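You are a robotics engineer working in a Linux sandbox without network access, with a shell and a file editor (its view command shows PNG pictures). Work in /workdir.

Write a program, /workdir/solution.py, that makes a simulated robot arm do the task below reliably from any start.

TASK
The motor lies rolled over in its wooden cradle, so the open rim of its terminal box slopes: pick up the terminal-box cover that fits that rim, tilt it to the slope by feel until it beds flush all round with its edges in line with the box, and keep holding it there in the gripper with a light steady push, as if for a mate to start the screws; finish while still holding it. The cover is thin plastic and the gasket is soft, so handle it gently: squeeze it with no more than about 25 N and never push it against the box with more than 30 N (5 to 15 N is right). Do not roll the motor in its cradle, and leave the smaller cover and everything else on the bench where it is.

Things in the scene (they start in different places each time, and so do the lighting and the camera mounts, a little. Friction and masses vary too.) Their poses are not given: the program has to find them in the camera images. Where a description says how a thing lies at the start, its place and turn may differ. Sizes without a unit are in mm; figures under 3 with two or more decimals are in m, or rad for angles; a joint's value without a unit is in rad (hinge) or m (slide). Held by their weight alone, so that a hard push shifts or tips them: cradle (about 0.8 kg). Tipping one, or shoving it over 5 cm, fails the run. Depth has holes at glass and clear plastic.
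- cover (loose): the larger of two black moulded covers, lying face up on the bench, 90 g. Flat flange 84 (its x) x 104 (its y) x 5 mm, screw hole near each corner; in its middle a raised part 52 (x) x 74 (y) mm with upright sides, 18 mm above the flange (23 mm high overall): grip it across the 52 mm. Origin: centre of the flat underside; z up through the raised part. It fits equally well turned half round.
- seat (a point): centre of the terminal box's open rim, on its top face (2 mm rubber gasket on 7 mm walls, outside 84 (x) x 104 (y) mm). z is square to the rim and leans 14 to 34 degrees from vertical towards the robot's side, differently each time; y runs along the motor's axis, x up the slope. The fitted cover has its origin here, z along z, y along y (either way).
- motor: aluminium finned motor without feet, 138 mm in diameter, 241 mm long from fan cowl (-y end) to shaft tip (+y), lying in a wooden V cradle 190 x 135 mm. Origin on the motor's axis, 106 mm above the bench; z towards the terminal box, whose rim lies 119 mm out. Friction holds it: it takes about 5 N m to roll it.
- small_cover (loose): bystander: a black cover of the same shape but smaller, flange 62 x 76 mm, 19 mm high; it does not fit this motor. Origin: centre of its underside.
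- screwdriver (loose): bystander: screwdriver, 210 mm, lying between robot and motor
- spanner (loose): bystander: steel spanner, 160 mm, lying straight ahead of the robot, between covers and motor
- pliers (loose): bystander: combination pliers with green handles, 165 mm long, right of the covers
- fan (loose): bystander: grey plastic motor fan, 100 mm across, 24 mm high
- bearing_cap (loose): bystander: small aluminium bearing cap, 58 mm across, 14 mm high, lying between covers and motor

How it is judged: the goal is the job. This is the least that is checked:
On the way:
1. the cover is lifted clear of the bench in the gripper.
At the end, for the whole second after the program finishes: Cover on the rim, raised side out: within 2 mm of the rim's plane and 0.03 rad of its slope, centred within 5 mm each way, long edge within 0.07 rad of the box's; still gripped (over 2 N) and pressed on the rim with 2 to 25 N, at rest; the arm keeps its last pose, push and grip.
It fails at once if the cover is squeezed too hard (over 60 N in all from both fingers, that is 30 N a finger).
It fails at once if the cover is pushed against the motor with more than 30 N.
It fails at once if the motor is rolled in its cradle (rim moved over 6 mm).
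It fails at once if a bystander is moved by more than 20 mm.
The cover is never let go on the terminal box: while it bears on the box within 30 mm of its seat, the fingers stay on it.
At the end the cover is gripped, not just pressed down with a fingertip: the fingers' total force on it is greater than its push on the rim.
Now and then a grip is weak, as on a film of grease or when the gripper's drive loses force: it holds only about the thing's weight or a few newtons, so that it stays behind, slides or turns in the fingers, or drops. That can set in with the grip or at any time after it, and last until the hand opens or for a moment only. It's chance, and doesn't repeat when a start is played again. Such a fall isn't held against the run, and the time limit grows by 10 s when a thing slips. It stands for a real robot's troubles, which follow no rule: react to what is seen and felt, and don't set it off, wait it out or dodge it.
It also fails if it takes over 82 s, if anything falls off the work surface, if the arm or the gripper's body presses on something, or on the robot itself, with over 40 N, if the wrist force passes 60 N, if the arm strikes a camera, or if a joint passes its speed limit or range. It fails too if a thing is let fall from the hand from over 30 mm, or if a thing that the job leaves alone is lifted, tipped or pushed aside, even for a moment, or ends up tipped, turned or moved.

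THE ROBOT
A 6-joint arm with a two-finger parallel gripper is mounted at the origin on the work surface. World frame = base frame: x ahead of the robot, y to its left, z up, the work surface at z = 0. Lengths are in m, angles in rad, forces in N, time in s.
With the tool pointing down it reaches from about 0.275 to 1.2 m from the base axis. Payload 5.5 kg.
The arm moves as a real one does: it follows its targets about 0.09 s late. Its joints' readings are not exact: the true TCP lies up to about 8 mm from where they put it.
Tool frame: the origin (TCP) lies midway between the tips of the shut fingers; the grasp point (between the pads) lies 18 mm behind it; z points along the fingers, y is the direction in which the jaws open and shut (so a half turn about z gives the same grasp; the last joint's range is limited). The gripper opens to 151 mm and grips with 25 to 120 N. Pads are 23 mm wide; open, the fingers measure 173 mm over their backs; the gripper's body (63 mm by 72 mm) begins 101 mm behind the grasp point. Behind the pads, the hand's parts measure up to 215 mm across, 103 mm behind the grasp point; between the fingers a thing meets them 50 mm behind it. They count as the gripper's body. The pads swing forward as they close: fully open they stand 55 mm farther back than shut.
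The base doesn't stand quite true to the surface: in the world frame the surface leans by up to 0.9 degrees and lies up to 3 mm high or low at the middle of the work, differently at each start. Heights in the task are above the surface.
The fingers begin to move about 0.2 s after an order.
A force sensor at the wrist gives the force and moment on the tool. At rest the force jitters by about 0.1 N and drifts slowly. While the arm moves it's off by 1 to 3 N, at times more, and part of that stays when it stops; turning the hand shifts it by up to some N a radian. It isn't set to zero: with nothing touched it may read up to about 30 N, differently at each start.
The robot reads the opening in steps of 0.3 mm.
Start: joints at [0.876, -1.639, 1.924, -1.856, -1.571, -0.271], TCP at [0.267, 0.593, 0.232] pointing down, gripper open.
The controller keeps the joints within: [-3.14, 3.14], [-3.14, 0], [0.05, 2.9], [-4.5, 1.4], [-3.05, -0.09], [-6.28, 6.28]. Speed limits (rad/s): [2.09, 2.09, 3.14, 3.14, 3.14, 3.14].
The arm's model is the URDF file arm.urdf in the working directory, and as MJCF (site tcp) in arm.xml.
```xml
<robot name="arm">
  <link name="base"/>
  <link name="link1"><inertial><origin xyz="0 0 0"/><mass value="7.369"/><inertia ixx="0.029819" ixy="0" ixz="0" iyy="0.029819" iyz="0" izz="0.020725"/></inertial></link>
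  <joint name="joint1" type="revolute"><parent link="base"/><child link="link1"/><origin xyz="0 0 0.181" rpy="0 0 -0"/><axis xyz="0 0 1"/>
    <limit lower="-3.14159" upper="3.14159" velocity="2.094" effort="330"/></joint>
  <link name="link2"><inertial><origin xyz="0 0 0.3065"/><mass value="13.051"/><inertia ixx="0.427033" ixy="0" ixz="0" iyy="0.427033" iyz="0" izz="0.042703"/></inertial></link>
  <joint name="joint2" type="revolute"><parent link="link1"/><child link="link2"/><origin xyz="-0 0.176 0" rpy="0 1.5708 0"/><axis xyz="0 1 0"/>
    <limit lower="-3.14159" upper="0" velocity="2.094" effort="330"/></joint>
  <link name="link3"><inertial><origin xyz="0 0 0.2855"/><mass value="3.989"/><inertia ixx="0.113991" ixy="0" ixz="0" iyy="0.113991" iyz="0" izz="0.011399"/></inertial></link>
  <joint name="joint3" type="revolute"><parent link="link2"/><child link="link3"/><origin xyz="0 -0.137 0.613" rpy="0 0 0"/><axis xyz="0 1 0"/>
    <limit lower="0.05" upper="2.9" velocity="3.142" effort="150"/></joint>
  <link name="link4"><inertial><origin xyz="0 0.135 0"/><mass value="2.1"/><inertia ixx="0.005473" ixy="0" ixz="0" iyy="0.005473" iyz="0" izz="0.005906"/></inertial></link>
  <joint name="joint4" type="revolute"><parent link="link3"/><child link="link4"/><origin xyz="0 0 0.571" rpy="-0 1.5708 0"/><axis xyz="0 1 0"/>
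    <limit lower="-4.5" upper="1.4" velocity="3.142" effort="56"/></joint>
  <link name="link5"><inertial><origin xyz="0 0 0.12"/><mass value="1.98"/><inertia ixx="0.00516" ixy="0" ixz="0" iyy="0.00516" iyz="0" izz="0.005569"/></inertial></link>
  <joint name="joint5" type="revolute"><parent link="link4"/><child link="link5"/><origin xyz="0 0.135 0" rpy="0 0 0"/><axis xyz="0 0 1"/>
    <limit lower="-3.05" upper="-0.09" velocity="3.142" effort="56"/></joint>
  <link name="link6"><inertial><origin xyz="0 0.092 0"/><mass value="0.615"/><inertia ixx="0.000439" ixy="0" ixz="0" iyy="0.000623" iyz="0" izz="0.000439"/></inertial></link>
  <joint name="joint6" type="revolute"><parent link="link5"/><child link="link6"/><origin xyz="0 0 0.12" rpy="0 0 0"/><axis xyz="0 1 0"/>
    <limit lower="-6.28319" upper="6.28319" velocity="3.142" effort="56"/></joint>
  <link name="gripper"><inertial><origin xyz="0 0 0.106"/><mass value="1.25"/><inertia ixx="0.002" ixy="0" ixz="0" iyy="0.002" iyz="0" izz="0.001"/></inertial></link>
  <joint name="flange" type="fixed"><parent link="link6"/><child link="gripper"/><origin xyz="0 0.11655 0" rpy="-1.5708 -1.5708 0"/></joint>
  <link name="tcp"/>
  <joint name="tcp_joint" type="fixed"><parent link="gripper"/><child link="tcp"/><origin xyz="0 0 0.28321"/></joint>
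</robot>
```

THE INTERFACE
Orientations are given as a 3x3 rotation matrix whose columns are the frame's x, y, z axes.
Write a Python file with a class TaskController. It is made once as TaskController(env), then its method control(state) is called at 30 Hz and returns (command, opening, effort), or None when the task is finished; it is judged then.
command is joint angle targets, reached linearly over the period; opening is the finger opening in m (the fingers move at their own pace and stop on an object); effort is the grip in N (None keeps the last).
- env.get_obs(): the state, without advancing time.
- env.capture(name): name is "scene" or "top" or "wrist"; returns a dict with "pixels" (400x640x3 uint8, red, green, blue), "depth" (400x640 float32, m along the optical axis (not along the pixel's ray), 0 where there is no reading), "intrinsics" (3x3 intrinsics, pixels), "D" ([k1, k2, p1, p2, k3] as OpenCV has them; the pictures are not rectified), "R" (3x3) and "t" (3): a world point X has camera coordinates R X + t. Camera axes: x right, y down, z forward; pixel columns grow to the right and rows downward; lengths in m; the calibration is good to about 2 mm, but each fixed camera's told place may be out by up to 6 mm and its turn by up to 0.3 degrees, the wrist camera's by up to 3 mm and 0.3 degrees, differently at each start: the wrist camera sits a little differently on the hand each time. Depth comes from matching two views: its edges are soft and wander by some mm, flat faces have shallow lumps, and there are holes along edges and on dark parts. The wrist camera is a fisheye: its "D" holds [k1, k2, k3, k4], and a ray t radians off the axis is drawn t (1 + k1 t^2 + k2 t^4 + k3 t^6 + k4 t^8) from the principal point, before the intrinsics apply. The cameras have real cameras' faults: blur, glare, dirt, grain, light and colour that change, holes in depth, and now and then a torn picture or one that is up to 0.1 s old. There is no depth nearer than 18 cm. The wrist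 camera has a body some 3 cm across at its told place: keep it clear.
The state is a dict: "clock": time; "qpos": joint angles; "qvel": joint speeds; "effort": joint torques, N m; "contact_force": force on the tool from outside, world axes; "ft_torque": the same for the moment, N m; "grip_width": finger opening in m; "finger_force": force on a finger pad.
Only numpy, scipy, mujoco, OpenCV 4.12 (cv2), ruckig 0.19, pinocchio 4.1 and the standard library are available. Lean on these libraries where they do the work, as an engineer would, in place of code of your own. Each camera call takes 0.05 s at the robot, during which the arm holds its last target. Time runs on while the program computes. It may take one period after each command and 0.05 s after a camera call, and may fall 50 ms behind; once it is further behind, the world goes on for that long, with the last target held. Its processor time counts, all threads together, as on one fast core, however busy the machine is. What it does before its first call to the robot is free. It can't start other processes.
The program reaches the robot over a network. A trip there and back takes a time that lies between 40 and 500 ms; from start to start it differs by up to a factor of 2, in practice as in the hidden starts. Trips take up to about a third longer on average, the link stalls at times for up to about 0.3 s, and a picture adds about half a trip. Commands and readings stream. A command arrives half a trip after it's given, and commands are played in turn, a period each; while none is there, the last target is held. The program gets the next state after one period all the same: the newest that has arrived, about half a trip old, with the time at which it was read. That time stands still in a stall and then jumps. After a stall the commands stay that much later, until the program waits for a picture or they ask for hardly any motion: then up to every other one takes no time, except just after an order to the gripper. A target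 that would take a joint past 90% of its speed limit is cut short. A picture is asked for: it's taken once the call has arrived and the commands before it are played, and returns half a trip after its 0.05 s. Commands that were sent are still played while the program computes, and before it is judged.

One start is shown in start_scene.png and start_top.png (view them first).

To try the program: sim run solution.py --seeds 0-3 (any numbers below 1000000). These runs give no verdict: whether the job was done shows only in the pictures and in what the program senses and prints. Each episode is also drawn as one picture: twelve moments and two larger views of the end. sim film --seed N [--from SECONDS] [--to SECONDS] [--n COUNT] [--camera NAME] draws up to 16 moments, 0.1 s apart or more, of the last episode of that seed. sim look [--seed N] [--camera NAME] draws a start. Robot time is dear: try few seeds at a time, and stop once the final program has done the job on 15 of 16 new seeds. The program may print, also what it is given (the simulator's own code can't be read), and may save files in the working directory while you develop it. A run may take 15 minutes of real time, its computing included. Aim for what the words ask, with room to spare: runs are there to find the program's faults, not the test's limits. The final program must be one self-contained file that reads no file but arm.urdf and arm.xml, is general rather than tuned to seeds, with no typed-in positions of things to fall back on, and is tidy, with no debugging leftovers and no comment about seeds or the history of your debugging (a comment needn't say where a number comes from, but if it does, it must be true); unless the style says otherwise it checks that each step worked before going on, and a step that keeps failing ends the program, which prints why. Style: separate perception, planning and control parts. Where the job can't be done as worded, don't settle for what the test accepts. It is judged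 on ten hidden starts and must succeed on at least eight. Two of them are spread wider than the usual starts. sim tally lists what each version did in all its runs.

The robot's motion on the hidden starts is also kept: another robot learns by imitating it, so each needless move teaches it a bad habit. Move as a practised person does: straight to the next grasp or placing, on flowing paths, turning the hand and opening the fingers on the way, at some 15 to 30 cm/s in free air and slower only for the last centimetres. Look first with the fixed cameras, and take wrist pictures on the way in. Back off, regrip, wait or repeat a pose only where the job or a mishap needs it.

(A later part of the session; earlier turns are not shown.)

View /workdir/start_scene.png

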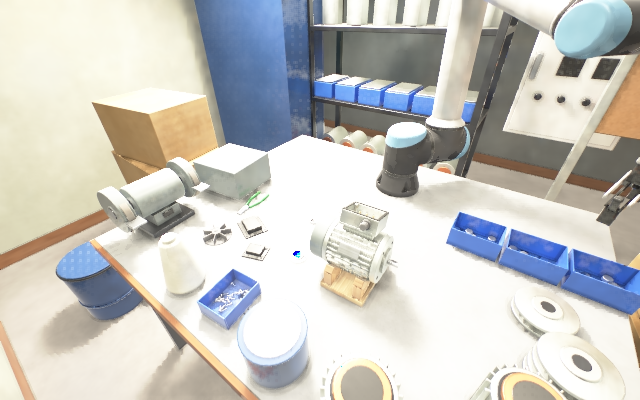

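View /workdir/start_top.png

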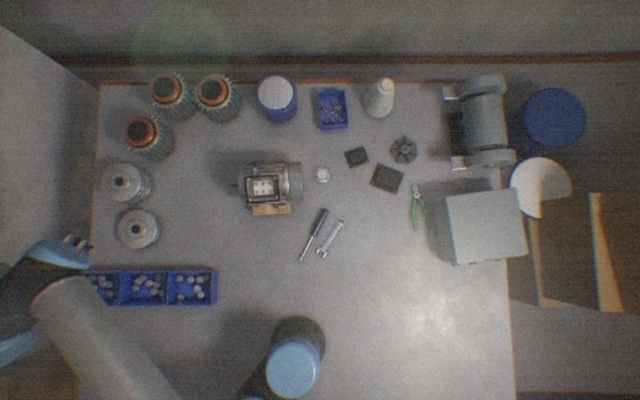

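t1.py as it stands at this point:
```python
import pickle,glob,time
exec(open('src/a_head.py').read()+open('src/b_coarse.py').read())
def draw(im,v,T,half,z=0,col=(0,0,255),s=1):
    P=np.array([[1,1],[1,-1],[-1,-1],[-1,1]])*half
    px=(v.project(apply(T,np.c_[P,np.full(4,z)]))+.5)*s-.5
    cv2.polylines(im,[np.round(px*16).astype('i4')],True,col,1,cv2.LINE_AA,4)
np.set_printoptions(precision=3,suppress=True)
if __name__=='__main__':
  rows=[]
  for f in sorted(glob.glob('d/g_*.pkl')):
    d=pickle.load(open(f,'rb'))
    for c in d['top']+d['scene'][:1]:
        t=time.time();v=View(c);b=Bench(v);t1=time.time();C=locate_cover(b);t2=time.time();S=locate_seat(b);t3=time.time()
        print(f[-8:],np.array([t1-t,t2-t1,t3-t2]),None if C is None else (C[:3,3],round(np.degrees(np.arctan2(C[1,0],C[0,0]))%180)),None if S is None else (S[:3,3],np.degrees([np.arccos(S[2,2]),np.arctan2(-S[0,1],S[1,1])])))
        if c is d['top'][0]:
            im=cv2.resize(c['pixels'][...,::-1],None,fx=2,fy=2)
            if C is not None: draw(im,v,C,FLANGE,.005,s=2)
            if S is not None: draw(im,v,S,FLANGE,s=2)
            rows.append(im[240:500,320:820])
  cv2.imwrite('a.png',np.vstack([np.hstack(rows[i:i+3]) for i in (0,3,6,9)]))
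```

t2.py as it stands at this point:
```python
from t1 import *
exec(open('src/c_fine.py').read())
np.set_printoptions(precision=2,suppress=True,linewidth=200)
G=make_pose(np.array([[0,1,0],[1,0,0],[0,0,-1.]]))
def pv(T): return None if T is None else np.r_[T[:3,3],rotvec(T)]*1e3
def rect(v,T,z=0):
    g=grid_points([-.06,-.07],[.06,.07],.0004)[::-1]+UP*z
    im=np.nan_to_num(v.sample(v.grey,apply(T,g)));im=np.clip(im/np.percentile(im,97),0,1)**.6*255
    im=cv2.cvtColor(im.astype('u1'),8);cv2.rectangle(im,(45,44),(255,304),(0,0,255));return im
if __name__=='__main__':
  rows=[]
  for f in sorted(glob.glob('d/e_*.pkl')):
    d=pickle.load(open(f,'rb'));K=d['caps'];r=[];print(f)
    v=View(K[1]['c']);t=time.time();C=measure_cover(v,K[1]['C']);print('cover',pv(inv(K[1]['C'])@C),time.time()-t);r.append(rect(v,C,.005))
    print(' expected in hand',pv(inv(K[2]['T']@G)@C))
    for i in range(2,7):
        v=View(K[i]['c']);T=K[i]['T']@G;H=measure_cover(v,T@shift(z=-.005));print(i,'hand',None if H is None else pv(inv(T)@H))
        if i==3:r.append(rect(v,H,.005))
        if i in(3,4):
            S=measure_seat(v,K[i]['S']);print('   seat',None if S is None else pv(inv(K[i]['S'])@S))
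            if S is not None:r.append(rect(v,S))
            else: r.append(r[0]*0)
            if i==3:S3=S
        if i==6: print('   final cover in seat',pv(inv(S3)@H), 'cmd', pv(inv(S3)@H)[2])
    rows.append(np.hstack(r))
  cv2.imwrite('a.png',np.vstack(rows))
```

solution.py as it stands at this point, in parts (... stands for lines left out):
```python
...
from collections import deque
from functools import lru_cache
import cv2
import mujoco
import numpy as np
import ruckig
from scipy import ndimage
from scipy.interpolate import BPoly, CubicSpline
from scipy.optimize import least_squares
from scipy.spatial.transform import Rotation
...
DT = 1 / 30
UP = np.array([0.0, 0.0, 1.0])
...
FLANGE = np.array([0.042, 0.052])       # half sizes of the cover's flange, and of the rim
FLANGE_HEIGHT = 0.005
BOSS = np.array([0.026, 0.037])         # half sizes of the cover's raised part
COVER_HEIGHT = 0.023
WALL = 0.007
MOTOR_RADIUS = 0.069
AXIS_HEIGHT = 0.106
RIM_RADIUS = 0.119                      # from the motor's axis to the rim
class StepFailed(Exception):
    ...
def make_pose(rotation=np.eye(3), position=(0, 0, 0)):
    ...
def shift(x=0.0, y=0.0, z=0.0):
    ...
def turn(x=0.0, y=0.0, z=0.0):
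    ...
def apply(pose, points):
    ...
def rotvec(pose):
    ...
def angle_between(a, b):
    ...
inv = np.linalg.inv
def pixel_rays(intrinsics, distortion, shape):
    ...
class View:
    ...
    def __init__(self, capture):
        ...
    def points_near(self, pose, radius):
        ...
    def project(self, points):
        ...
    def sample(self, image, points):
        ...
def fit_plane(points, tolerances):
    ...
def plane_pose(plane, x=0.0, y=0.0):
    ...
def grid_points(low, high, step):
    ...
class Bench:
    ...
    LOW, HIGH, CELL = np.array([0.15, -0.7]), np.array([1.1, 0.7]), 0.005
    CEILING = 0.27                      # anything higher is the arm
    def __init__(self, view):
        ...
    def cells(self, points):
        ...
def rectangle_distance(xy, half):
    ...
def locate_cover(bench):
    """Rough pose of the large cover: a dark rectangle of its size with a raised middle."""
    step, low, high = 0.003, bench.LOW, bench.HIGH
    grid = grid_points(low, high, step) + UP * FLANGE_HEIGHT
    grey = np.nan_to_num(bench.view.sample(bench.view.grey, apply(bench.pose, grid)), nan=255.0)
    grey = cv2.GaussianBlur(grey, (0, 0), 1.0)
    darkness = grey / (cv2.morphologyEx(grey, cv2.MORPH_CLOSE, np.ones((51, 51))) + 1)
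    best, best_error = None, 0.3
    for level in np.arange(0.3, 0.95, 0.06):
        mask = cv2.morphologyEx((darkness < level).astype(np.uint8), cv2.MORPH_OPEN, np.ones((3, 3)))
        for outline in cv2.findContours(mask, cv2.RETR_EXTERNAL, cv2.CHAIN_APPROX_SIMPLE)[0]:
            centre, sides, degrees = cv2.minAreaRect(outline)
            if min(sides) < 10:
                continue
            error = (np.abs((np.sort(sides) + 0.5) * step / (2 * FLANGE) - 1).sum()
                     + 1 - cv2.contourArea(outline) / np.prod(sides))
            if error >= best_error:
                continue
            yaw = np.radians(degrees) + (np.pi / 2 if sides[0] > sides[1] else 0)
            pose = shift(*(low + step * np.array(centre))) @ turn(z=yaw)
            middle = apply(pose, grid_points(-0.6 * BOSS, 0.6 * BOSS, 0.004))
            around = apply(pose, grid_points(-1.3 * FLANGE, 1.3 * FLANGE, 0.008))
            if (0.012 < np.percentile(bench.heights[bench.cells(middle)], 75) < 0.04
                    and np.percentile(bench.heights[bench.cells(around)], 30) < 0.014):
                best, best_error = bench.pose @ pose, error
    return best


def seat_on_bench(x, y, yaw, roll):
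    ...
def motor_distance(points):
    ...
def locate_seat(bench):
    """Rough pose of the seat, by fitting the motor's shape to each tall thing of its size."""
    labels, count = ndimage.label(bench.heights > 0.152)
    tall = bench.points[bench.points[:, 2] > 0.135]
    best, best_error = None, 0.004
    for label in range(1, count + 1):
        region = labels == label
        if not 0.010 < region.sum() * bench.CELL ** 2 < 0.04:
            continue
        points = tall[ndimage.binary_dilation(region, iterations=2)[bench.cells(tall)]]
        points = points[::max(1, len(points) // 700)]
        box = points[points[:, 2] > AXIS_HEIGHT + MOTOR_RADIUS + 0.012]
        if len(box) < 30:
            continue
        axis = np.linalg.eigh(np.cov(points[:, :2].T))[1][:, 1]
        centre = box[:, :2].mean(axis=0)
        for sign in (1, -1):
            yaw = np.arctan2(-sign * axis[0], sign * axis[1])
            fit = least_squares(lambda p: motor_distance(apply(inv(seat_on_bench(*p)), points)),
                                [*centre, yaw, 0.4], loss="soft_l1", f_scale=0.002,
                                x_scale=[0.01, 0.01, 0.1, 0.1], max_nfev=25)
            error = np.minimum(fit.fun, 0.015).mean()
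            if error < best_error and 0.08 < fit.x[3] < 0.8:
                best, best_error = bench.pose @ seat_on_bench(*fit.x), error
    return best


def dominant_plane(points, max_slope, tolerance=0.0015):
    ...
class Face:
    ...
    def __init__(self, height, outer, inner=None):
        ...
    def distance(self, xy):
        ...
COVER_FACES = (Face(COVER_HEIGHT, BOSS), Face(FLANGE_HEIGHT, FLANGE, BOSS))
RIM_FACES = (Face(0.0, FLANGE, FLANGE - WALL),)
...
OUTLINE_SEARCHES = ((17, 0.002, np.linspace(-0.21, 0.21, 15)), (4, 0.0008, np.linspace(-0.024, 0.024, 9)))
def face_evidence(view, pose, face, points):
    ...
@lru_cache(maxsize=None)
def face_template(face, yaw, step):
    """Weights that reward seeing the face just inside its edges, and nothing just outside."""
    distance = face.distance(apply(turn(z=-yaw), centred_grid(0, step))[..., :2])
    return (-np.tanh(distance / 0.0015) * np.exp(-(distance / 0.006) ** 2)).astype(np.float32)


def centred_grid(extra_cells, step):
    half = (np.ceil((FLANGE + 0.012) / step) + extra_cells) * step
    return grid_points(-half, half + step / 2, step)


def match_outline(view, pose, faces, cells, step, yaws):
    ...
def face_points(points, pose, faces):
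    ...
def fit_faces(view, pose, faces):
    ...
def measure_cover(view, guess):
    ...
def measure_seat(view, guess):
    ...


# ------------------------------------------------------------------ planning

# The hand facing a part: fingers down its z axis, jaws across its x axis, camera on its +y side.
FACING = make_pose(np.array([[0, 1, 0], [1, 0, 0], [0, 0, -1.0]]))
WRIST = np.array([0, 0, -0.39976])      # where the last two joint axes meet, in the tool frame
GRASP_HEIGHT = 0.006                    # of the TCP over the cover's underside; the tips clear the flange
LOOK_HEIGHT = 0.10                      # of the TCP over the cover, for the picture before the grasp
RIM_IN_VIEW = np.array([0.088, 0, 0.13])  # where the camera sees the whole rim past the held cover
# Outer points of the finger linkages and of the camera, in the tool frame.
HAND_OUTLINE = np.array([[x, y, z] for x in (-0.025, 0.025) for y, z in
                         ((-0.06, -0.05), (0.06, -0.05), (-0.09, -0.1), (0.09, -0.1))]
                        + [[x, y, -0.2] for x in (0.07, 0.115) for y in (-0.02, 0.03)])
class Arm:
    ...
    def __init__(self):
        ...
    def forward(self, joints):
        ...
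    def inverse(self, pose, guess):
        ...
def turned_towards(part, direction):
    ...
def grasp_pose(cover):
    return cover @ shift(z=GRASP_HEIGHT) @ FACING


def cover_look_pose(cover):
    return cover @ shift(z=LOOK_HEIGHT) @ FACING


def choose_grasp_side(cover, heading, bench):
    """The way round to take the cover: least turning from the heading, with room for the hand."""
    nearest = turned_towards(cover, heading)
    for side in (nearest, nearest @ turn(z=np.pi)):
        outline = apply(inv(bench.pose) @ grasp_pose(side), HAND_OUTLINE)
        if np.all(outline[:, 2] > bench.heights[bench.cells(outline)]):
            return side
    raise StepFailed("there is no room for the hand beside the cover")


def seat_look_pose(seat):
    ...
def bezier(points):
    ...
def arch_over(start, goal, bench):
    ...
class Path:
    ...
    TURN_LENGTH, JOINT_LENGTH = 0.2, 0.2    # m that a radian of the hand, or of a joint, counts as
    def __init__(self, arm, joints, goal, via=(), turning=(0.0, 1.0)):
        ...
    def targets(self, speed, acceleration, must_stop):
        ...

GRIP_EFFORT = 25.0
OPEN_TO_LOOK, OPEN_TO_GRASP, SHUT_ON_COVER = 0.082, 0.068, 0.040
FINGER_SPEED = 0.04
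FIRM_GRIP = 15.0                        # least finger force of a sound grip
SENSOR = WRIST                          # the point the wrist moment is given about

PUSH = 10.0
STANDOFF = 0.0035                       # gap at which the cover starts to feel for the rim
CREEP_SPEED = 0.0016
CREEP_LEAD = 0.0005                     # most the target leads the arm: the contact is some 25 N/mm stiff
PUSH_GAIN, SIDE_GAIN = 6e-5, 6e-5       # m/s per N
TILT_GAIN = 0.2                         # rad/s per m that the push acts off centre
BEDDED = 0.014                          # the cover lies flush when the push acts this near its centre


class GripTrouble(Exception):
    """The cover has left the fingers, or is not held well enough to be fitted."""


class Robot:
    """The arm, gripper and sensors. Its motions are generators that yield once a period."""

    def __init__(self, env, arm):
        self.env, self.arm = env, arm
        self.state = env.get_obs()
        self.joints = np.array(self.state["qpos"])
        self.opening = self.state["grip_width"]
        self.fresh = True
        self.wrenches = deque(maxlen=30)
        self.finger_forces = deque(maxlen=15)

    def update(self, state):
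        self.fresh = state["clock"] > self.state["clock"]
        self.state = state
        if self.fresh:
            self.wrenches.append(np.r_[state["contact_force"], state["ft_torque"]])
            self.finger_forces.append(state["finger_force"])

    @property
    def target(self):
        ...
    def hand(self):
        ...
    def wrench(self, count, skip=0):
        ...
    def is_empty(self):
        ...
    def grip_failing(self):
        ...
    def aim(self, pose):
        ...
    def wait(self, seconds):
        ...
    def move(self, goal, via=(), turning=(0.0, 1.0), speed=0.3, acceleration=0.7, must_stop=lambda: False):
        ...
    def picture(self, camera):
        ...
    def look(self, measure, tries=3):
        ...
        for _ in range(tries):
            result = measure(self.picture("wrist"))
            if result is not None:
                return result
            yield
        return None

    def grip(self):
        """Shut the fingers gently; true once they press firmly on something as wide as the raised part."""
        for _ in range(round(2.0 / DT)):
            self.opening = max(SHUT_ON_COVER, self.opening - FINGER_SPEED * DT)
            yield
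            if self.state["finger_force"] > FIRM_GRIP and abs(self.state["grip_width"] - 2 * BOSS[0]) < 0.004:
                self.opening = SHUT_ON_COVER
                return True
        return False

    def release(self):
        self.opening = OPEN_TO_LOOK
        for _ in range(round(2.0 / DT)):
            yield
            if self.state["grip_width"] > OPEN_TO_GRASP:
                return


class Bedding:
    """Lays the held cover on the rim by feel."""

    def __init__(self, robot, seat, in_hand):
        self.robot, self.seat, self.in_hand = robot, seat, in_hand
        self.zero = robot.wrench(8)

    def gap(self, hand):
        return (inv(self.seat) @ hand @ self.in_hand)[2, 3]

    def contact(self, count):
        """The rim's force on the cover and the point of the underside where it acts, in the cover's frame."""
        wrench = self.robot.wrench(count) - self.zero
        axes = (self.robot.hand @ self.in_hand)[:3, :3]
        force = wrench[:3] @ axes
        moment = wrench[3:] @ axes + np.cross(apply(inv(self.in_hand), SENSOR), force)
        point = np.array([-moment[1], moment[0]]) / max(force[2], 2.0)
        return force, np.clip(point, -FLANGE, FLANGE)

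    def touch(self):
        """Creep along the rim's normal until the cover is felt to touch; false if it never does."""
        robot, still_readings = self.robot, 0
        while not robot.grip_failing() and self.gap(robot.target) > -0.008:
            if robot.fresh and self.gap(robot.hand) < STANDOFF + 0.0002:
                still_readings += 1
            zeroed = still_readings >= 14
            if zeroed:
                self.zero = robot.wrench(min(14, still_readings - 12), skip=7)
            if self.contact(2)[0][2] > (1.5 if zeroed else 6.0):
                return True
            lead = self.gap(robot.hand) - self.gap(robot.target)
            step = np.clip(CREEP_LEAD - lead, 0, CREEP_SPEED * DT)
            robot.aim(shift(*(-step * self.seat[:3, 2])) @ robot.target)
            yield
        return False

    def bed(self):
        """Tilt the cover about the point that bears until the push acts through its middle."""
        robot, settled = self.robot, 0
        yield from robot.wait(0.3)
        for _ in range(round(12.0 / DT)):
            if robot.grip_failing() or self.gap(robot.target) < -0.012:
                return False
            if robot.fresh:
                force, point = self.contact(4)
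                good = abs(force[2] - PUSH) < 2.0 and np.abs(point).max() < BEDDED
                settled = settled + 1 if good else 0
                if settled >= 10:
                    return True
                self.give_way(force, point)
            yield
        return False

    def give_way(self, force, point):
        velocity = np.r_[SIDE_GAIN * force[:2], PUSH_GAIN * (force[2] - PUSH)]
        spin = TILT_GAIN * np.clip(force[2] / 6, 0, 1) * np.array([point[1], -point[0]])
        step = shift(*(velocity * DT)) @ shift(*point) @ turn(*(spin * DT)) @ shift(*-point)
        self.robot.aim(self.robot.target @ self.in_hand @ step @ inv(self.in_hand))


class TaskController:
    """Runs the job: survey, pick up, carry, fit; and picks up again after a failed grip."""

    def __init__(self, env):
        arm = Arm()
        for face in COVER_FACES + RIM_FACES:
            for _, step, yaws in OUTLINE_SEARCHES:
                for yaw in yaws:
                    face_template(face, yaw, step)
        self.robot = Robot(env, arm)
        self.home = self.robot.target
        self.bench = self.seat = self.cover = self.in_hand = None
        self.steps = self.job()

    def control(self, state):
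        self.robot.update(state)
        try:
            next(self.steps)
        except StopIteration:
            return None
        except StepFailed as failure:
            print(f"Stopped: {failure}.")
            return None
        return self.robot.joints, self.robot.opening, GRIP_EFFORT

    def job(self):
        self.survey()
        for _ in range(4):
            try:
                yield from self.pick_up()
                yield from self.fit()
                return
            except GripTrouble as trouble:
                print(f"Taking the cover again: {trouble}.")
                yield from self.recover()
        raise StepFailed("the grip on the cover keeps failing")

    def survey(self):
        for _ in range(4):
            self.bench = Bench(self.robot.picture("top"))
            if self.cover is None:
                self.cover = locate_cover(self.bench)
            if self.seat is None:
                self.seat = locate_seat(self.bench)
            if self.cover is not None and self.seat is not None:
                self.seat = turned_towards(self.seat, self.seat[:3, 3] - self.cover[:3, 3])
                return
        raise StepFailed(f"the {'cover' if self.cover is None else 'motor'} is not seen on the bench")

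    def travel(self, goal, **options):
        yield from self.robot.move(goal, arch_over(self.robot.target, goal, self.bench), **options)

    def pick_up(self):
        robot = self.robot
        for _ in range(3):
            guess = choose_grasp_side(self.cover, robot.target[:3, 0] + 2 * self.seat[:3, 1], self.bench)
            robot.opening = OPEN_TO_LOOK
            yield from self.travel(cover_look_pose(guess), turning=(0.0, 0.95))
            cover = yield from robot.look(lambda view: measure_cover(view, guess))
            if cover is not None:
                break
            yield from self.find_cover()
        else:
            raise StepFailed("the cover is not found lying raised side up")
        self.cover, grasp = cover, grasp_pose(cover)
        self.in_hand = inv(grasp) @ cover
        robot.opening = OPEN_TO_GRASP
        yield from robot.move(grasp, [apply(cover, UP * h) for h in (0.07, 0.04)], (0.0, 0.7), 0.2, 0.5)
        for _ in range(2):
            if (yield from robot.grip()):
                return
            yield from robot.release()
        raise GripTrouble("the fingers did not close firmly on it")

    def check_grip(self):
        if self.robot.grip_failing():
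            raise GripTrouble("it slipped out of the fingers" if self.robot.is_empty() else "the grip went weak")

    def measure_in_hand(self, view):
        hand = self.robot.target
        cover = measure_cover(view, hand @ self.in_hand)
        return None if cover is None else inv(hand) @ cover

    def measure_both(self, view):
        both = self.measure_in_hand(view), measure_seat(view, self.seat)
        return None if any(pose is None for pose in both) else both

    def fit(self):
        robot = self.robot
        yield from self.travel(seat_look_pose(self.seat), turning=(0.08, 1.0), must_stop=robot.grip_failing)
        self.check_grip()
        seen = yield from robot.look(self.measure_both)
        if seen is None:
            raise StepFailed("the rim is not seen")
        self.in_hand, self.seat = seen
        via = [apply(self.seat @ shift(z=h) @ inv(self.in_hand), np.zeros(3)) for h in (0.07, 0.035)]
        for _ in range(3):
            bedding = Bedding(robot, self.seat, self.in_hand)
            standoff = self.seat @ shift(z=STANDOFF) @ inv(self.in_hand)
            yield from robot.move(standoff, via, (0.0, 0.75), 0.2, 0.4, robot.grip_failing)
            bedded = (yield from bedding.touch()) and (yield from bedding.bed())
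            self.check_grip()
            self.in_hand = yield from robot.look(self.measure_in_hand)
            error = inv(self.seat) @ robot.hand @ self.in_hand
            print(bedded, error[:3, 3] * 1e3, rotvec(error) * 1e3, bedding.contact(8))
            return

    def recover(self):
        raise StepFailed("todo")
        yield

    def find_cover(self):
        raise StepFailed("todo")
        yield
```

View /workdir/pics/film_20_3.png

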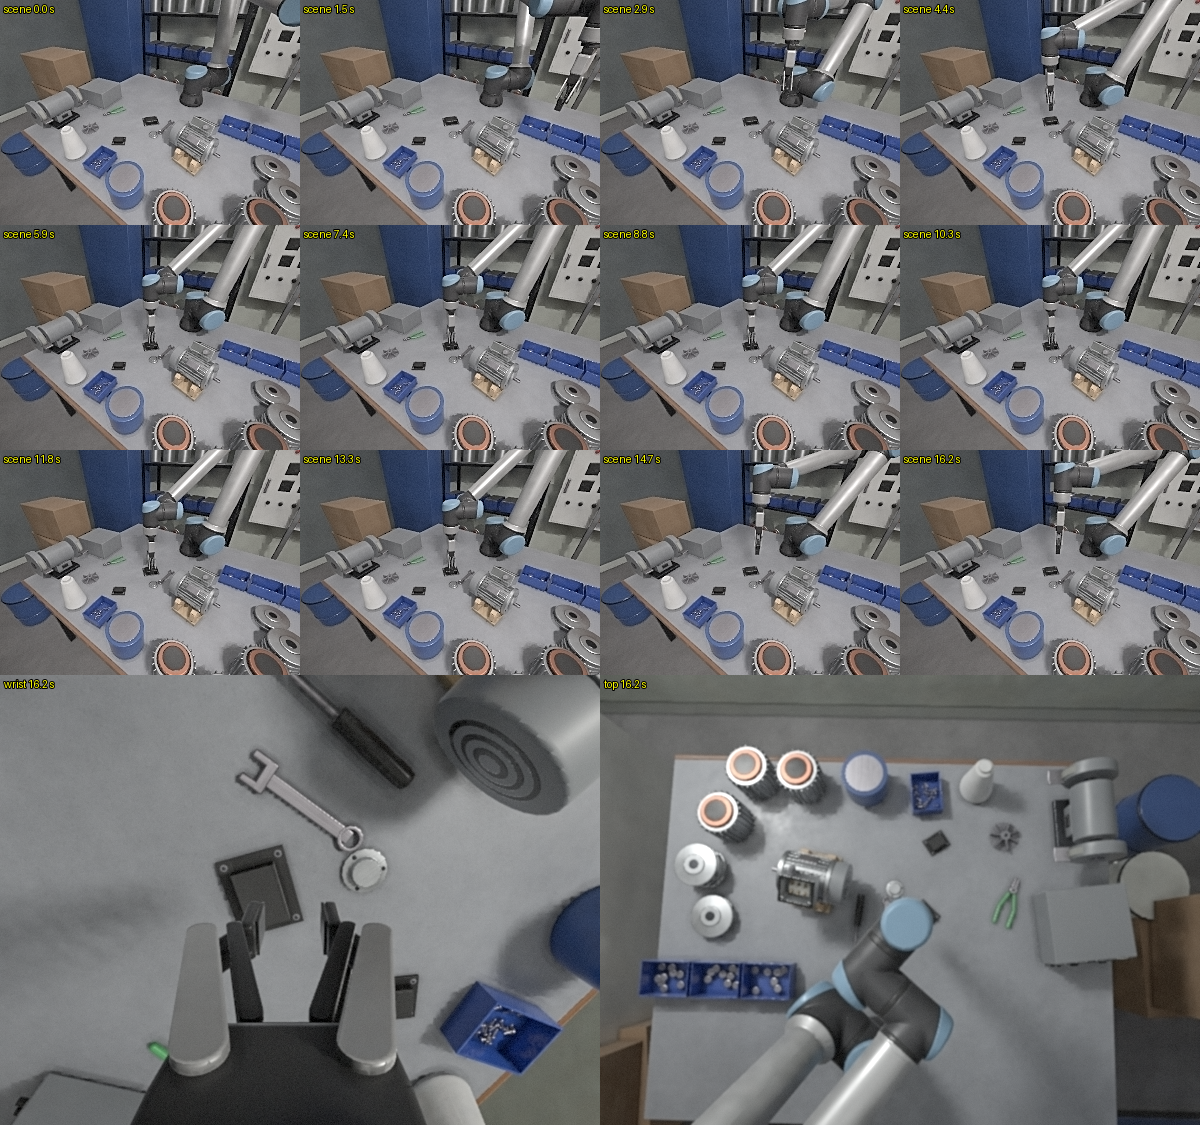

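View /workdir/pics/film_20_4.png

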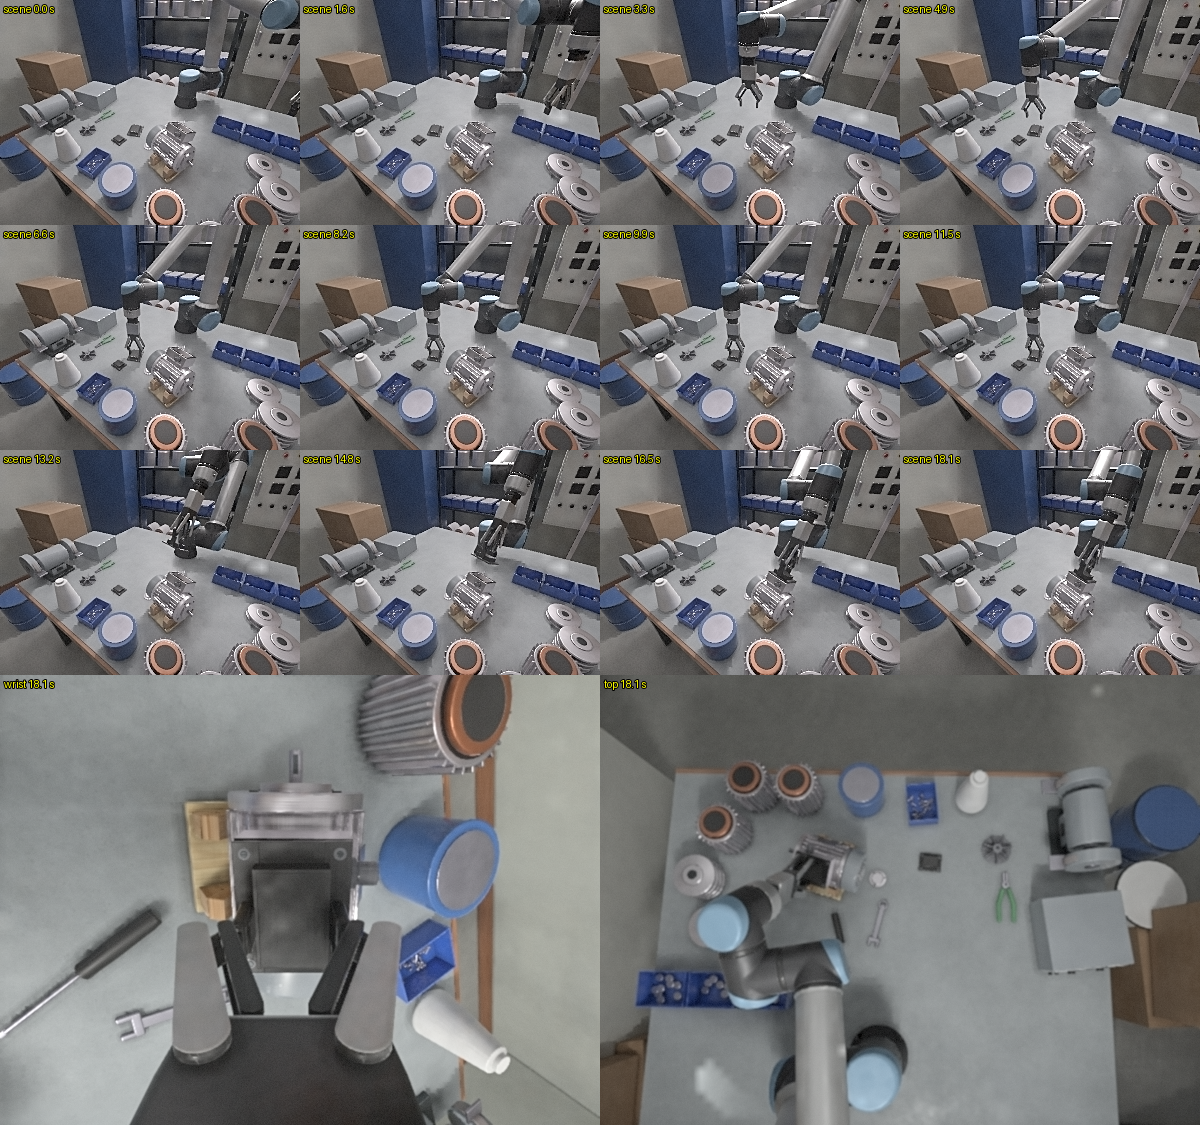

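```bash
cd /workdir; python - <<'E'
s=open('src/b_coarse.py').read()
a=s.index("        axis = np.linalg.eigh");b=s.index("    return best",a)
s=s[:a]+'''        centre = box[:, :2].mean(axis=0)
        across = np.linalg.eigh(np.cov(points[:, :2].T))[1][:, 0]
        uphill = across * np.sign(across @ centre)      # the rim leans towards the robot
        fit = least_squares(lambda p: motor_distance(apply(inv(seat_on_bench(*p)), points)),
                            [*centre, np.arctan2(uphill[1], uphill[0]), 0.4], loss="soft_l1",
                            f_scale=0.002, x_scale=[0.01, 0.01, 0.1, 0.1], max_nfev=25)
        error = np.minimum(fit.fun, 0.015).mean()
        if error < best_error and 0.08 < fit.x[3] < 0.8:
            best, best_error = bench.pose @ seat_on_bench(*fit.x), error
'''+s[b:]
open('src/b_coarse.py','w').write(s)

s=open('src/c_fine.py').read()
s+='''def spot_cover(view):
    """Pose of the cover wherever it lies raised side up in a wrist picture, or None."""
    weight = cv2.GaussianBlur(view.valid.astype(np.float32), (0, 0), 1.5)
    depth = cv2.GaussianBlur(view.depth, (0, 0), 1.5) / np.maximum(weight, 1e-6)
    slope = np.hypot(*np.gradient(depth)) * view.intrinsics[0, 0] / np.maximum(depth, 0.1)
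    labels, _ = ndimage.label((slope < 1.3) & (weight > 0.05))
    areas = np.bincount(labels[view.valid], weights=(view.depth[view.valid] / view.intrinsics[0, 0]) ** 2)
    shares = areas / (4 * BOSS.prod())
    for label in np.flatnonzero((shares > 0.3) & (shares < 1.3)):
        points = view.cloud[(labels == label) & view.valid].astype(float)
        plane = dominant_plane(points, max_slope=1.0)
        if plane is None or np.hypot(*plane[:2]) > 1.0:
            continue
        top = plane_pose(plane, *points[:, :2].mean(axis=0))
        centre, sides, degrees = cv2.minAreaRect((1000 * apply(inv(top), points)[:, :2]).astype(np.float32))
        if min(sides) < 30 or max(sides) > 90:
            continue
        for quarter in (0, 1) if sides[0] < sides[1] else (1, 0):
            guess = top @ shift(*np.array(centre) / 1000, -COVER_HEIGHT) @ turn(z=np.radians(degrees + 90 * quarter))
            cover = measure_cover(view, guess)
            if cover is not None:
                return cover
    return None


'''
open('src/c_fine.py','w').write(s)

s=open('src/d_plan.py').read()
s=s.replace("GRASP_HEIGHT = 0.006 ","GRASP_HEIGHT = 0.005 ")
s=s.replace('''def choose_grasp_side''','''def is_over(hand, cover):
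    """Whether the hand can go straight down from here to the grasp."""
    offset = inv(cover) @ hand @ inv(FACING)
    height = offset[2, 3]
    return (0 < height < 2 * LOOK_HEIGHT and np.linalg.norm(offset[:2, 3]) < 0.008 + 0.2 * height
            and np.linalg.norm(rotvec(offset)) < 0.1 + 2 * height)


def way_down(start, goal, normal):
    """Control points of a curve that lines up early and arrives along the normal."""
    height = (start[:3, 3] - goal[:3, 3]) @ normal
    return [goal[:3, 3] + share * height * normal for share in (0.6, 0.3)]


def search_pose(place, heading):
    """A high, upright hand pose whose camera sees the surroundings of a place."""
    yaw = np.arctan2(-heading[0], heading[1])
    return shift(*place[:2], 0.33) @ turn(z=yaw) @ shift(y=-0.04) @ FACING


def choose_grasp_side''')
open('src/d_plan.py','w').write(s)

s=open('src/e_ctrl.py').read()
a=s.index('PUSH = 10.0');b=s.index('class GripTrouble')
s=s[:a]+'''PUSH, LEAST_PUSH = 10.0, 3.5
STANDOFF = 0.003                        # gap at which the cover starts to feel for the rim
DEEPEST = -0.014                        # gap at which the hand gives up feeling for it
CREEP_SPEED = 0.0016
CREEP_LEAD = 0.0005                     # most the target leads the arm: the contact is some 25 N/mm stiff
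PUSH_GAIN, SIDE_GAIN = 6e-5, 1e-4       # m/s per N
TILT_GAIN = 0.012                       # rad/s per N m
TILT_DEADBAND = 0.06                    # N m
BEDDED = 0.4 * FLANGE[::-1] * PUSH      # moments below these put the push well inside the rim


'''+s[b:]
a=s.index('    def grip(self)');b=s.index('    def release')
s=s[:a]+'''    def grip(self):
        """Shut the fingers gently; true once they press firmly on something as wide as the raised part."""
        on_cover = 0
        for _ in range(round(2.5 / DT)):
            self.opening = max(SHUT_ON_COVER, self.opening - FINGER_SPEED * DT)
            yield
            on_cover += self.fresh and self.state["grip_width"] < 2 * BOSS[0] + 0.003
            if self.is_empty() or on_cover > 15:
                break
            if on_cover and self.state["finger_force"] > FIRM_GRIP:
                self.opening = SHUT_ON_COVER
                return True
        return False

'''+s[b:]
a=s.index('class Bedding')
s=s[:a]+'''class Bedding:
    """Lays the held cover on the rim by feel."""

    def __init__(self, robot, seat, in_hand):
        self.robot, self.seat, self.in_hand = robot, seat, in_hand
        self.zero = robot.wrench(5)

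    def gap(self, hand):
        return (inv(self.seat) @ hand @ self.in_hand)[2, 3]

    def contact(self, count):
        """The rim's force on the cover and its tilting moment about the underside's centre, in its frame."""
        wrench = self.robot.wrench(count) - self.zero
        axes = (self.robot.hand @ self.in_hand)[:3, :3]
        force = wrench[:3] @ axes
        moment = wrench[3:] @ axes + np.cross(apply(inv(self.in_hand), SENSOR), force)
        return force, moment[:2]

    def wanted_push(self):
        """The full push, or less if a weak grip would otherwise be the smaller force."""
        return np.clip(1.2 * np.median(self.robot.finger_forces), LEAST_PUSH, PUSH)

    def can_go_on(self):
        return not self.robot.is_empty() and self.gap(self.robot.target) > DEEPEST

    def creep(self):
        """One small step towards the rim, never far ahead of the latest reading of the arm."""
        lead = self.gap(self.robot.hand) - self.gap(self.robot.target)
        step = np.clip(CREEP_LEAD - lead, 0, CREEP_SPEED * DT)
        self.robot.aim(shift(*(-step * self.seat[:3, 2])) @ self.robot.target)

    def touch(self):
        """Creep until the cover meets the rim, zeroing the sensor on the last free readings."""
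        robot, readings = self.robot, 0
        while self.can_go_on():
            readings += robot.fresh and self.gap(robot.hand) < STANDOFF + 0.0002
            zeroed = readings >= 14
            if zeroed:
                self.zero = robot.wrench(min(14, readings - 12), skip=7)
            if self.contact(2)[0][2] > (1.5 if zeroed else 6.0):
                yield from robot.wait(0.3)
                return True
            self.creep()
            yield
        return False

    def follow_slide(self):
        """The cover gives way in the fingers: creep on until their tips bear on its flange."""
        level = min(self.contact(8)[0][2] + 1.5, self.wanted_push())
        while self.can_go_on() and self.contact(2)[0][2] < level:
            self.creep()
            yield
        yield from self.robot.wait(0.3)

    def bed(self):
        """Tilt the cover about the point that bears until a steady push acts through its middle."""
        robot, settled = self.robot, 0
        last_firm = self.gap(robot.target)
        for _ in range(round(8.0 / DT)):
            if not self.can_go_on():
                return False
            if robot.fresh:
                (force, moment), push = self.contact(5), self.wanted_push()
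                good = abs(force[2] - push) < 0.2 * push and np.all(np.abs(moment) < BEDDED)
                settled = settled + 1 if good else 0
                if settled >= 10:
                    return True
                if force[2] > 0.7 * push:
                    last_firm = self.gap(robot.target)
                elif self.gap(robot.target) < last_firm - 0.0004:
                    yield from self.follow_slide()
                    last_firm = self.gap(robot.target)
                    continue
                self.give_way(force, moment, push)
            yield
        return False

    def give_way(self, force, moment, push):
        pivot = np.clip(np.array([-moment[1], moment[0]]) / max(force[2], 2.0), -FLANGE, FLANGE)
        velocity = np.r_[SIDE_GAIN * force[:2], PUSH_GAIN * (force[2] - push)]
        spin = TILT_GAIN * (moment - np.clip(moment, -TILT_DEADBAND, TILT_DEADBAND))
        step = shift(*(velocity * DT)) @ shift(*pivot) @ turn(*(spin * DT)) @ shift(*-pivot)
        self.robot.aim(self.robot.target @ self.in_hand @ step @ inv(self.in_hand))


class TaskController:
    """Runs the job: survey, pick up, carry, fit; and picks up again after a failed grip."""

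    def __init__(self, env):
        prepare_templates()
        self.robot = Robot(env, Arm())
        self.home = self.robot.target
        self.bench = self.seat = None
        self.cover = None               # where it was last seen lying
        self.free_place = None          # where it lay at first: room to set it down
        self.in_hand = None             # its pose in the tool frame
        self.steps = self.job()

    def control(self, state):
        self.robot.update(state)
        try:
            next(self.steps)
        except StopIteration:
            return None
        except StepFailed as failure:
            print(f"Stopped: {failure}.")
            return None
        return self.robot.joints, self.robot.opening, GRIP_EFFORT

    def job(self):
        self.survey()
        for tries_left in (3, 2, 1, 0):
            try:
                yield from self.pick_up()
                yield from self.carry()
                yield from self.fit()
                return
            except GripTrouble as trouble:
                if not tries_left:
                    raise StepFailed(f"the grip keeps failing: {trouble}") from trouble
                print(f"Taking the cover again: {trouble}.")
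                yield from self.recover()

    def survey(self):
        for _ in range(4):
            self.bench = Bench(self.robot.picture("top"))
            if self.cover is None:
                self.cover = locate_cover(self.bench)
            if self.seat is None:
                self.seat = locate_seat(self.bench)
            if self.cover is not None and self.seat is not None:
                self.seat = turned_towards(self.seat, self.seat[:3, 3] - self.cover[:3, 3])
                return
        raise StepFailed(f"the {'cover' if self.cover is None else 'motor'} is not seen on the bench")

    def travel(self, goal, **options):
        yield from self.robot.move(goal, arch_over(self.robot.target, goal, self.bench), **options)

    def descend(self, goal, normal, **options):
        yield from self.robot.move(goal, way_down(self.robot.target, goal, normal), turning=(0.0, 0.75),
                                   speed=0.2, acceleration=0.45, **options)

    def look_at_cover(self):
        """Bring the open hand over the cover and measure its pose from there."""
        robot = self.robot
        robot.opening = OPEN_TO_LOOK
        for _ in range(3):
            guess = turned_towards(self.cover, robot.target[:3, 0])
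            if not is_over(robot.target, guess):
                guess = choose_grasp_side(self.cover, robot.target[:3, 0] + 2 * self.seat[:3, 1], self.bench)
                yield from self.travel(cover_look_pose(guess), turning=(0.0, 0.95))
            cover = yield from robot.look(lambda view: measure_cover(view, guess))
            if cover is not None:
                return cover
            yield from self.find_cover(guess[:3, 3])
        raise StepFailed("the cover cannot be measured from above")

    def pick_up(self):
        robot = self.robot
        self.cover = yield from self.look_at_cover()
        if self.free_place is None:
            self.free_place = self.cover
        grasp = grasp_pose(self.cover)
        self.in_hand = inv(grasp) @ self.cover
        robot.opening = OPEN_TO_GRASP
        yield from self.descend(grasp, self.cover[:3, 2])
        if not (yield from robot.grip()):
            yield from robot.release()
            raise GripTrouble("the fingers did not close firmly on it")

    def check_held(self):
        if self.robot.is_empty():
            raise GripTrouble("it slipped out of the fingers")

    def measure_in_hand(self, view):
        hand = self.robot.target
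        cover = measure_cover(view, hand @ self.in_hand)
        return None if cover is None else inv(hand) @ cover

    def look_in_hand(self):
        in_hand = yield from self.robot.look(self.measure_in_hand)
        self.check_held()
        if in_hand is None:
            raise StepFailed("the cover is not seen in the fingers")
        self.in_hand = in_hand

    def measure_in_hand_and_seat(self, view):
        poses = self.measure_in_hand(view), measure_seat(view, self.seat)
        return None if any(pose is None for pose in poses) else poses

    def carry(self):
        """Lift the cover to where one picture shows both it and the rim, so the camera's errors cancel."""
        robot = self.robot
        yield from self.travel(seat_look_pose(self.seat), turning=(0.08, 1.0), must_stop=robot.grip_failing)
        self.check_held()
        if robot.grip_failing():
            raise GripTrouble("the grip went weak")
        seen = yield from robot.look(self.measure_in_hand_and_seat)
        self.check_held()
        if seen is None:
            raise StepFailed("the rim and the held cover are not both seen")
        self.in_hand, self.seat = seen
        slip = grasp_pose(np.eye(4)) @ self.in_hand
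        if slip[2, 3] < -0.007 or abs(slip[1, 3]) > 0.015 or np.linalg.norm(rotvec(slip)) > 0.2:
            raise GripTrouble("it has shifted in the fingers")

    def approach_rim(self):
        """Bring the cover just over the rim; if the grip falters on the way, stop and see how it now sits."""
        robot, firm = self.robot, np.median(self.robot.finger_forces)

        def faltered():
            return robot.is_empty() or min(robot.finger_forces) < firm - 2.0

        for must_stop in (faltered, robot.is_empty):
            standoff = self.seat @ shift(z=STANDOFF) @ inv(self.in_hand)
            yield from self.descend(standoff, self.seat[:3, 2], must_stop=must_stop)
            self.check_held()
            if np.linalg.norm(robot.target[:3, 3] - standoff[:3, 3]) < 0.0005:
                return
            yield from self.look_in_hand()

    def fit(self):
        robot = self.robot
        for _ in range(3):
            bedding = Bedding(robot, self.seat, self.in_hand)
            yield from self.approach_rim()
            bedding.in_hand = self.in_hand
            bedded = (yield from bedding.touch()) and (yield from bedding.bed())
            self.check_held()
            yield from self.look_in_hand()
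            error = inv(self.seat) @ robot.hand @ self.in_hand
            offset, twist = error[:3, 3], rotvec(error)
            push = bedding.contact(6)[0][2]
            report = (f"push {push:.1f} N, finger force {robot.state['finger_force']:.1f} N, "
                      f"offset {np.round(1000 * offset, 1)} mm, turn {np.round(twist, 3)} rad")
            if (bedded and abs(push / bedding.wanted_push() - 1) < 0.35
                    and np.all(np.abs(offset) < [0.003, 0.003, 0.002]) and np.all(np.abs(twist) < [0.025, 0.025, 0.04])):
                print(f"Holding the cover on the rim: {report}.")
                return
            print(f"Not bedded: {report}.")
        raise StepFailed("the cover does not bed on the rim")

    def recover(self):
        """Get the hand open and the cover lying somewhere known."""
        robot = self.robot
        if robot.opening > SHUT_ON_COVER:
            return
        if not robot.is_empty():
            try:
                yield from self.set_down()
                return
            except GripTrouble:
                pass
        yield from robot.release()
        yield from self.find_cover(robot.last_held_at)

    def set_down(self):
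        robot = self.robot
        place = turned_towards(self.free_place, robot.target[:3, 0])
        yield from self.travel(place @ shift(z=0.035) @ inv(self.in_hand), turning=(0.0, 0.9), must_stop=robot.is_empty)
        self.check_held()
        yield from self.look_in_hand()
        yield from self.descend(place @ shift(z=0.002) @ inv(self.in_hand), place[:3, 2], must_stop=robot.is_empty)
        self.check_held()
        yield from robot.release()
        self.cover = place

    def find_cover(self, place):
        """Look for the cover from here, then from above the place, then with the arm out of the way."""
        robot = self.robot
        for viewpoint in (None, search_pose(place, robot.target[:3, 0]), self.home):
            if viewpoint is not None:
                yield from self.travel(viewpoint)
            cover = yield from robot.look(spot_cover, tries=1)
            if cover is None:
                cover = locate_cover(Bench(robot.picture("top")))
            if cover is not None:
                self.cover = cover
                return
        raise StepFailed("the cover is not found lying raised side up")
'''
s=s.replace("""        self.fresh = True
""","""        self.fresh = True               # false while the link stalls
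        self.last_held_at = None
""").replace("""            self.finger_forces.append(state["finger_force"])
""","""            self.finger_forces.append(state["finger_force"])
            if self.last_held_at is None or not self.is_empty() and self.opening <= SHUT_ON_COVER:
                self.last_held_at = self.hand[:3, 3]
""").replace("self.last_held_at = None\n","self.last_held_at = self.hand[:3, 3]\n").replace("if self.last_held_at is None or not self.is_empty() and self.opening <= SHUT_ON_COVER:","if self.opening <= SHUT_ON_COVER and not self.is_empty():")
# the sensor's first zero is taken before the approach, the pose in hand after it
s=s.replace("""    def __init__(self, robot, seat, in_hand):
        self.robot, self.seat, self.in_hand = robot, seat, in_hand
        self.zero = robot.wrench(5)
""","""    def __init__(self, robot, seat, in_hand, zero):
        self.robot, self.seat, self.in_hand, self.zero = robot, seat, in_hand, zero
""").replace("""        robot = self.robot
        for _ in range(3):
            bedding = Bedding(robot, self.seat, self.in_hand)
            yield from self.approach_rim()
            bedding.in_hand = self.in_hand
""","""        robot = self.robot
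        zero = robot.wrench(1)
        for _ in range(3):
            yield from self.approach_rim()
            bedding = Bedding(robot, self.seat, self.in_hand, zero)
""").replace("""            print(f"Not bedded: {report}.")
""","""            print(f"Not bedded: {report}.")
            zero = bedding.zero
""")
open('src/e_ctrl.py','w').write(s)
s=open('src/c_fine.py').read()
s=s.replace('''def centred_grid''','''def prepare_templates():
    for face in COVER_FACES + RIM_FACES:
        for _, step, yaws in OUTLINE_SEARCHES:
            for yaw in yaws:
                face_template(face, yaw, step)


def centred_grid''')
open('src/c_fine.py','w').write(s)
E
cat > build.sh <<'E'
cat src/a_head.py src/b_coarse.py src/c_fine.py src/d_plan.py src/e_ctrl.py > solution.py; cat solution.py src/z_dev.py > dev.py
E
sh build.sh; cat > t3.py <<'E'
import pickle,glob,time
exec(open('solution.py').read())
np.set_printoptions(precision=1,suppress=True)
for f in sorted(glob.glob('d/[er]_*.pkl')):
    for k in pickle.load(open(f,'rb'))['caps'][1:4]:
        v=View(k['c']);t=time.time();C=spot_cover(v);print(f,None if C is None else C[:3,3]*1e3,'%.2f'%(time.time()-t))
E
OMP_NUM_THREADS=1 python t3.py; OMP_NUM_THREADS=1 python t1.py | awk 'NR%3==1'
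```

```text
d/e_2061.pkl [ 672.5 -211.8   -5.8] 0.16
d/e_2061.pkl [ 678.6 -218.8   -6.1] 0.11
d/e_2061.pkl [461.  200.9 291.6] 0.35
d/e_24502.pkl [ 404.5 -119.7   -5.4] 0.10
d/e_24502.pkl [ 401.7 -122.    -5.3] 0.11
d/e_24502.pkl [391.  175.7 292.2] 0.36
d/e_27407.pkl [ 450.5 -198.9   -0.9] 0.10
d/e_27407.pkl [ 455.6 -205.3   -1. ] 0.11
d/e_27407.pkl [489.2 121.4 294.2] 0.50
d/e_7242.pkl [ 616.7 -250.5   -4.8] 0.09
d/e_7242.pkl [ 619.3 -250.2   -5. ] 0.11
d/e_7242.pkl [560.4 215.8 302.7] 0.34
d/r_11140.pkl [ 504.9 -248.4   -8. ] 0.10
d/r_11140.pkl [461.1 123.6 335.3] 0.33
d/r_11140.pkl [503.2 208.8 215. ] 0.09
d/r_2061.pkl [ 672.9 -212.6   -5.9] 0.09
d/r_2061.pkl [448.5 197.9 312.7] 0.34
d/r_2061.pkl [503.5 279.7 199.1] 0.09
d/r_24502.pkl [ 404.3 -119.5   -5.4] 0.09
d/r_61792.pkl [ 504.9 -127.6   -3.5] 0.24
d/r_61792.pkl [475.9 140.2 315.5] 0.32
0654.pkl [0.061 0.029 0.039] (array([ 0.621, -0.242, -0.006]), 0) (array([0.584, 0.3  , 0.215]), array([19.992, 16.541]))
6842.pkl [0.027 0.026 0.038] (array([ 0.461, -0.2  ,  0.002]), 121) (array([0.571, 0.168, 0.214]), array([ 30.415, -22.095]))
5191.pkl [0.025 0.024 0.037] (array([ 0.685, -0.212,  0.   ]), 130) (array([0.524, 0.272, 0.213]), array([31.353, -2.62 ]))
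2774.pkl [0.025 0.024 0.036] (array([ 0.51 , -0.253, -0.007]), 66) (array([0.515, 0.195, 0.219]), array([15.221, -9.933]))
2062.pkl [0.03  0.025 0.03 ] (array([ 0.407, -0.128,  0.003]), 45) (array([0.466, 0.234, 0.213]), array([ 31.153, -12.537]))
3270.pkl [0.028 0.023 0.034] (array([ 0.506, -0.129, -0.004]), 111) (array([0.56 , 0.192, 0.208]), array([ 25.702, -18.623]))
6399.pkl [0.029 0.027 0.026] (array([ 0.626, -0.303,  0.006]), 80) (array([0.432, 0.211, 0.213]), array([32.661, -6.447]))
0494.pkl [0.032 0.026 0.036] (array([ 0.519, -0.122,  0.002]), 21) (array([0.491, 0.239, 0.21 ]), array([30.809, 10.898]))
8205.pkl [0.029 0.028 0.037] (array([ 0.584, -0.158,  0.007]), 37) (array([0.456, 0.255, 0.229]), array([ 19.628, -12.211]))
9627.pkl [0.029 0.023 0.031] (array([ 0.621, -0.196, -0.005]), 59) (array([0.467, 0.288, 0.204]), array([27.545, 10.103]))
6648.pkl [0.028 0.024 0.033] (array([ 0.513, -0.173, -0.001]), 144) (array([0.56 , 0.179, 0.216]), array([ 23.999, -15.334]))
4745.pkl [0.031 0.027 0.035] (array([ 0.494, -0.332,  0.001]), 129) (array([0.61 , 0.284, 0.217]), array([ 18.273, -20.266]))
```

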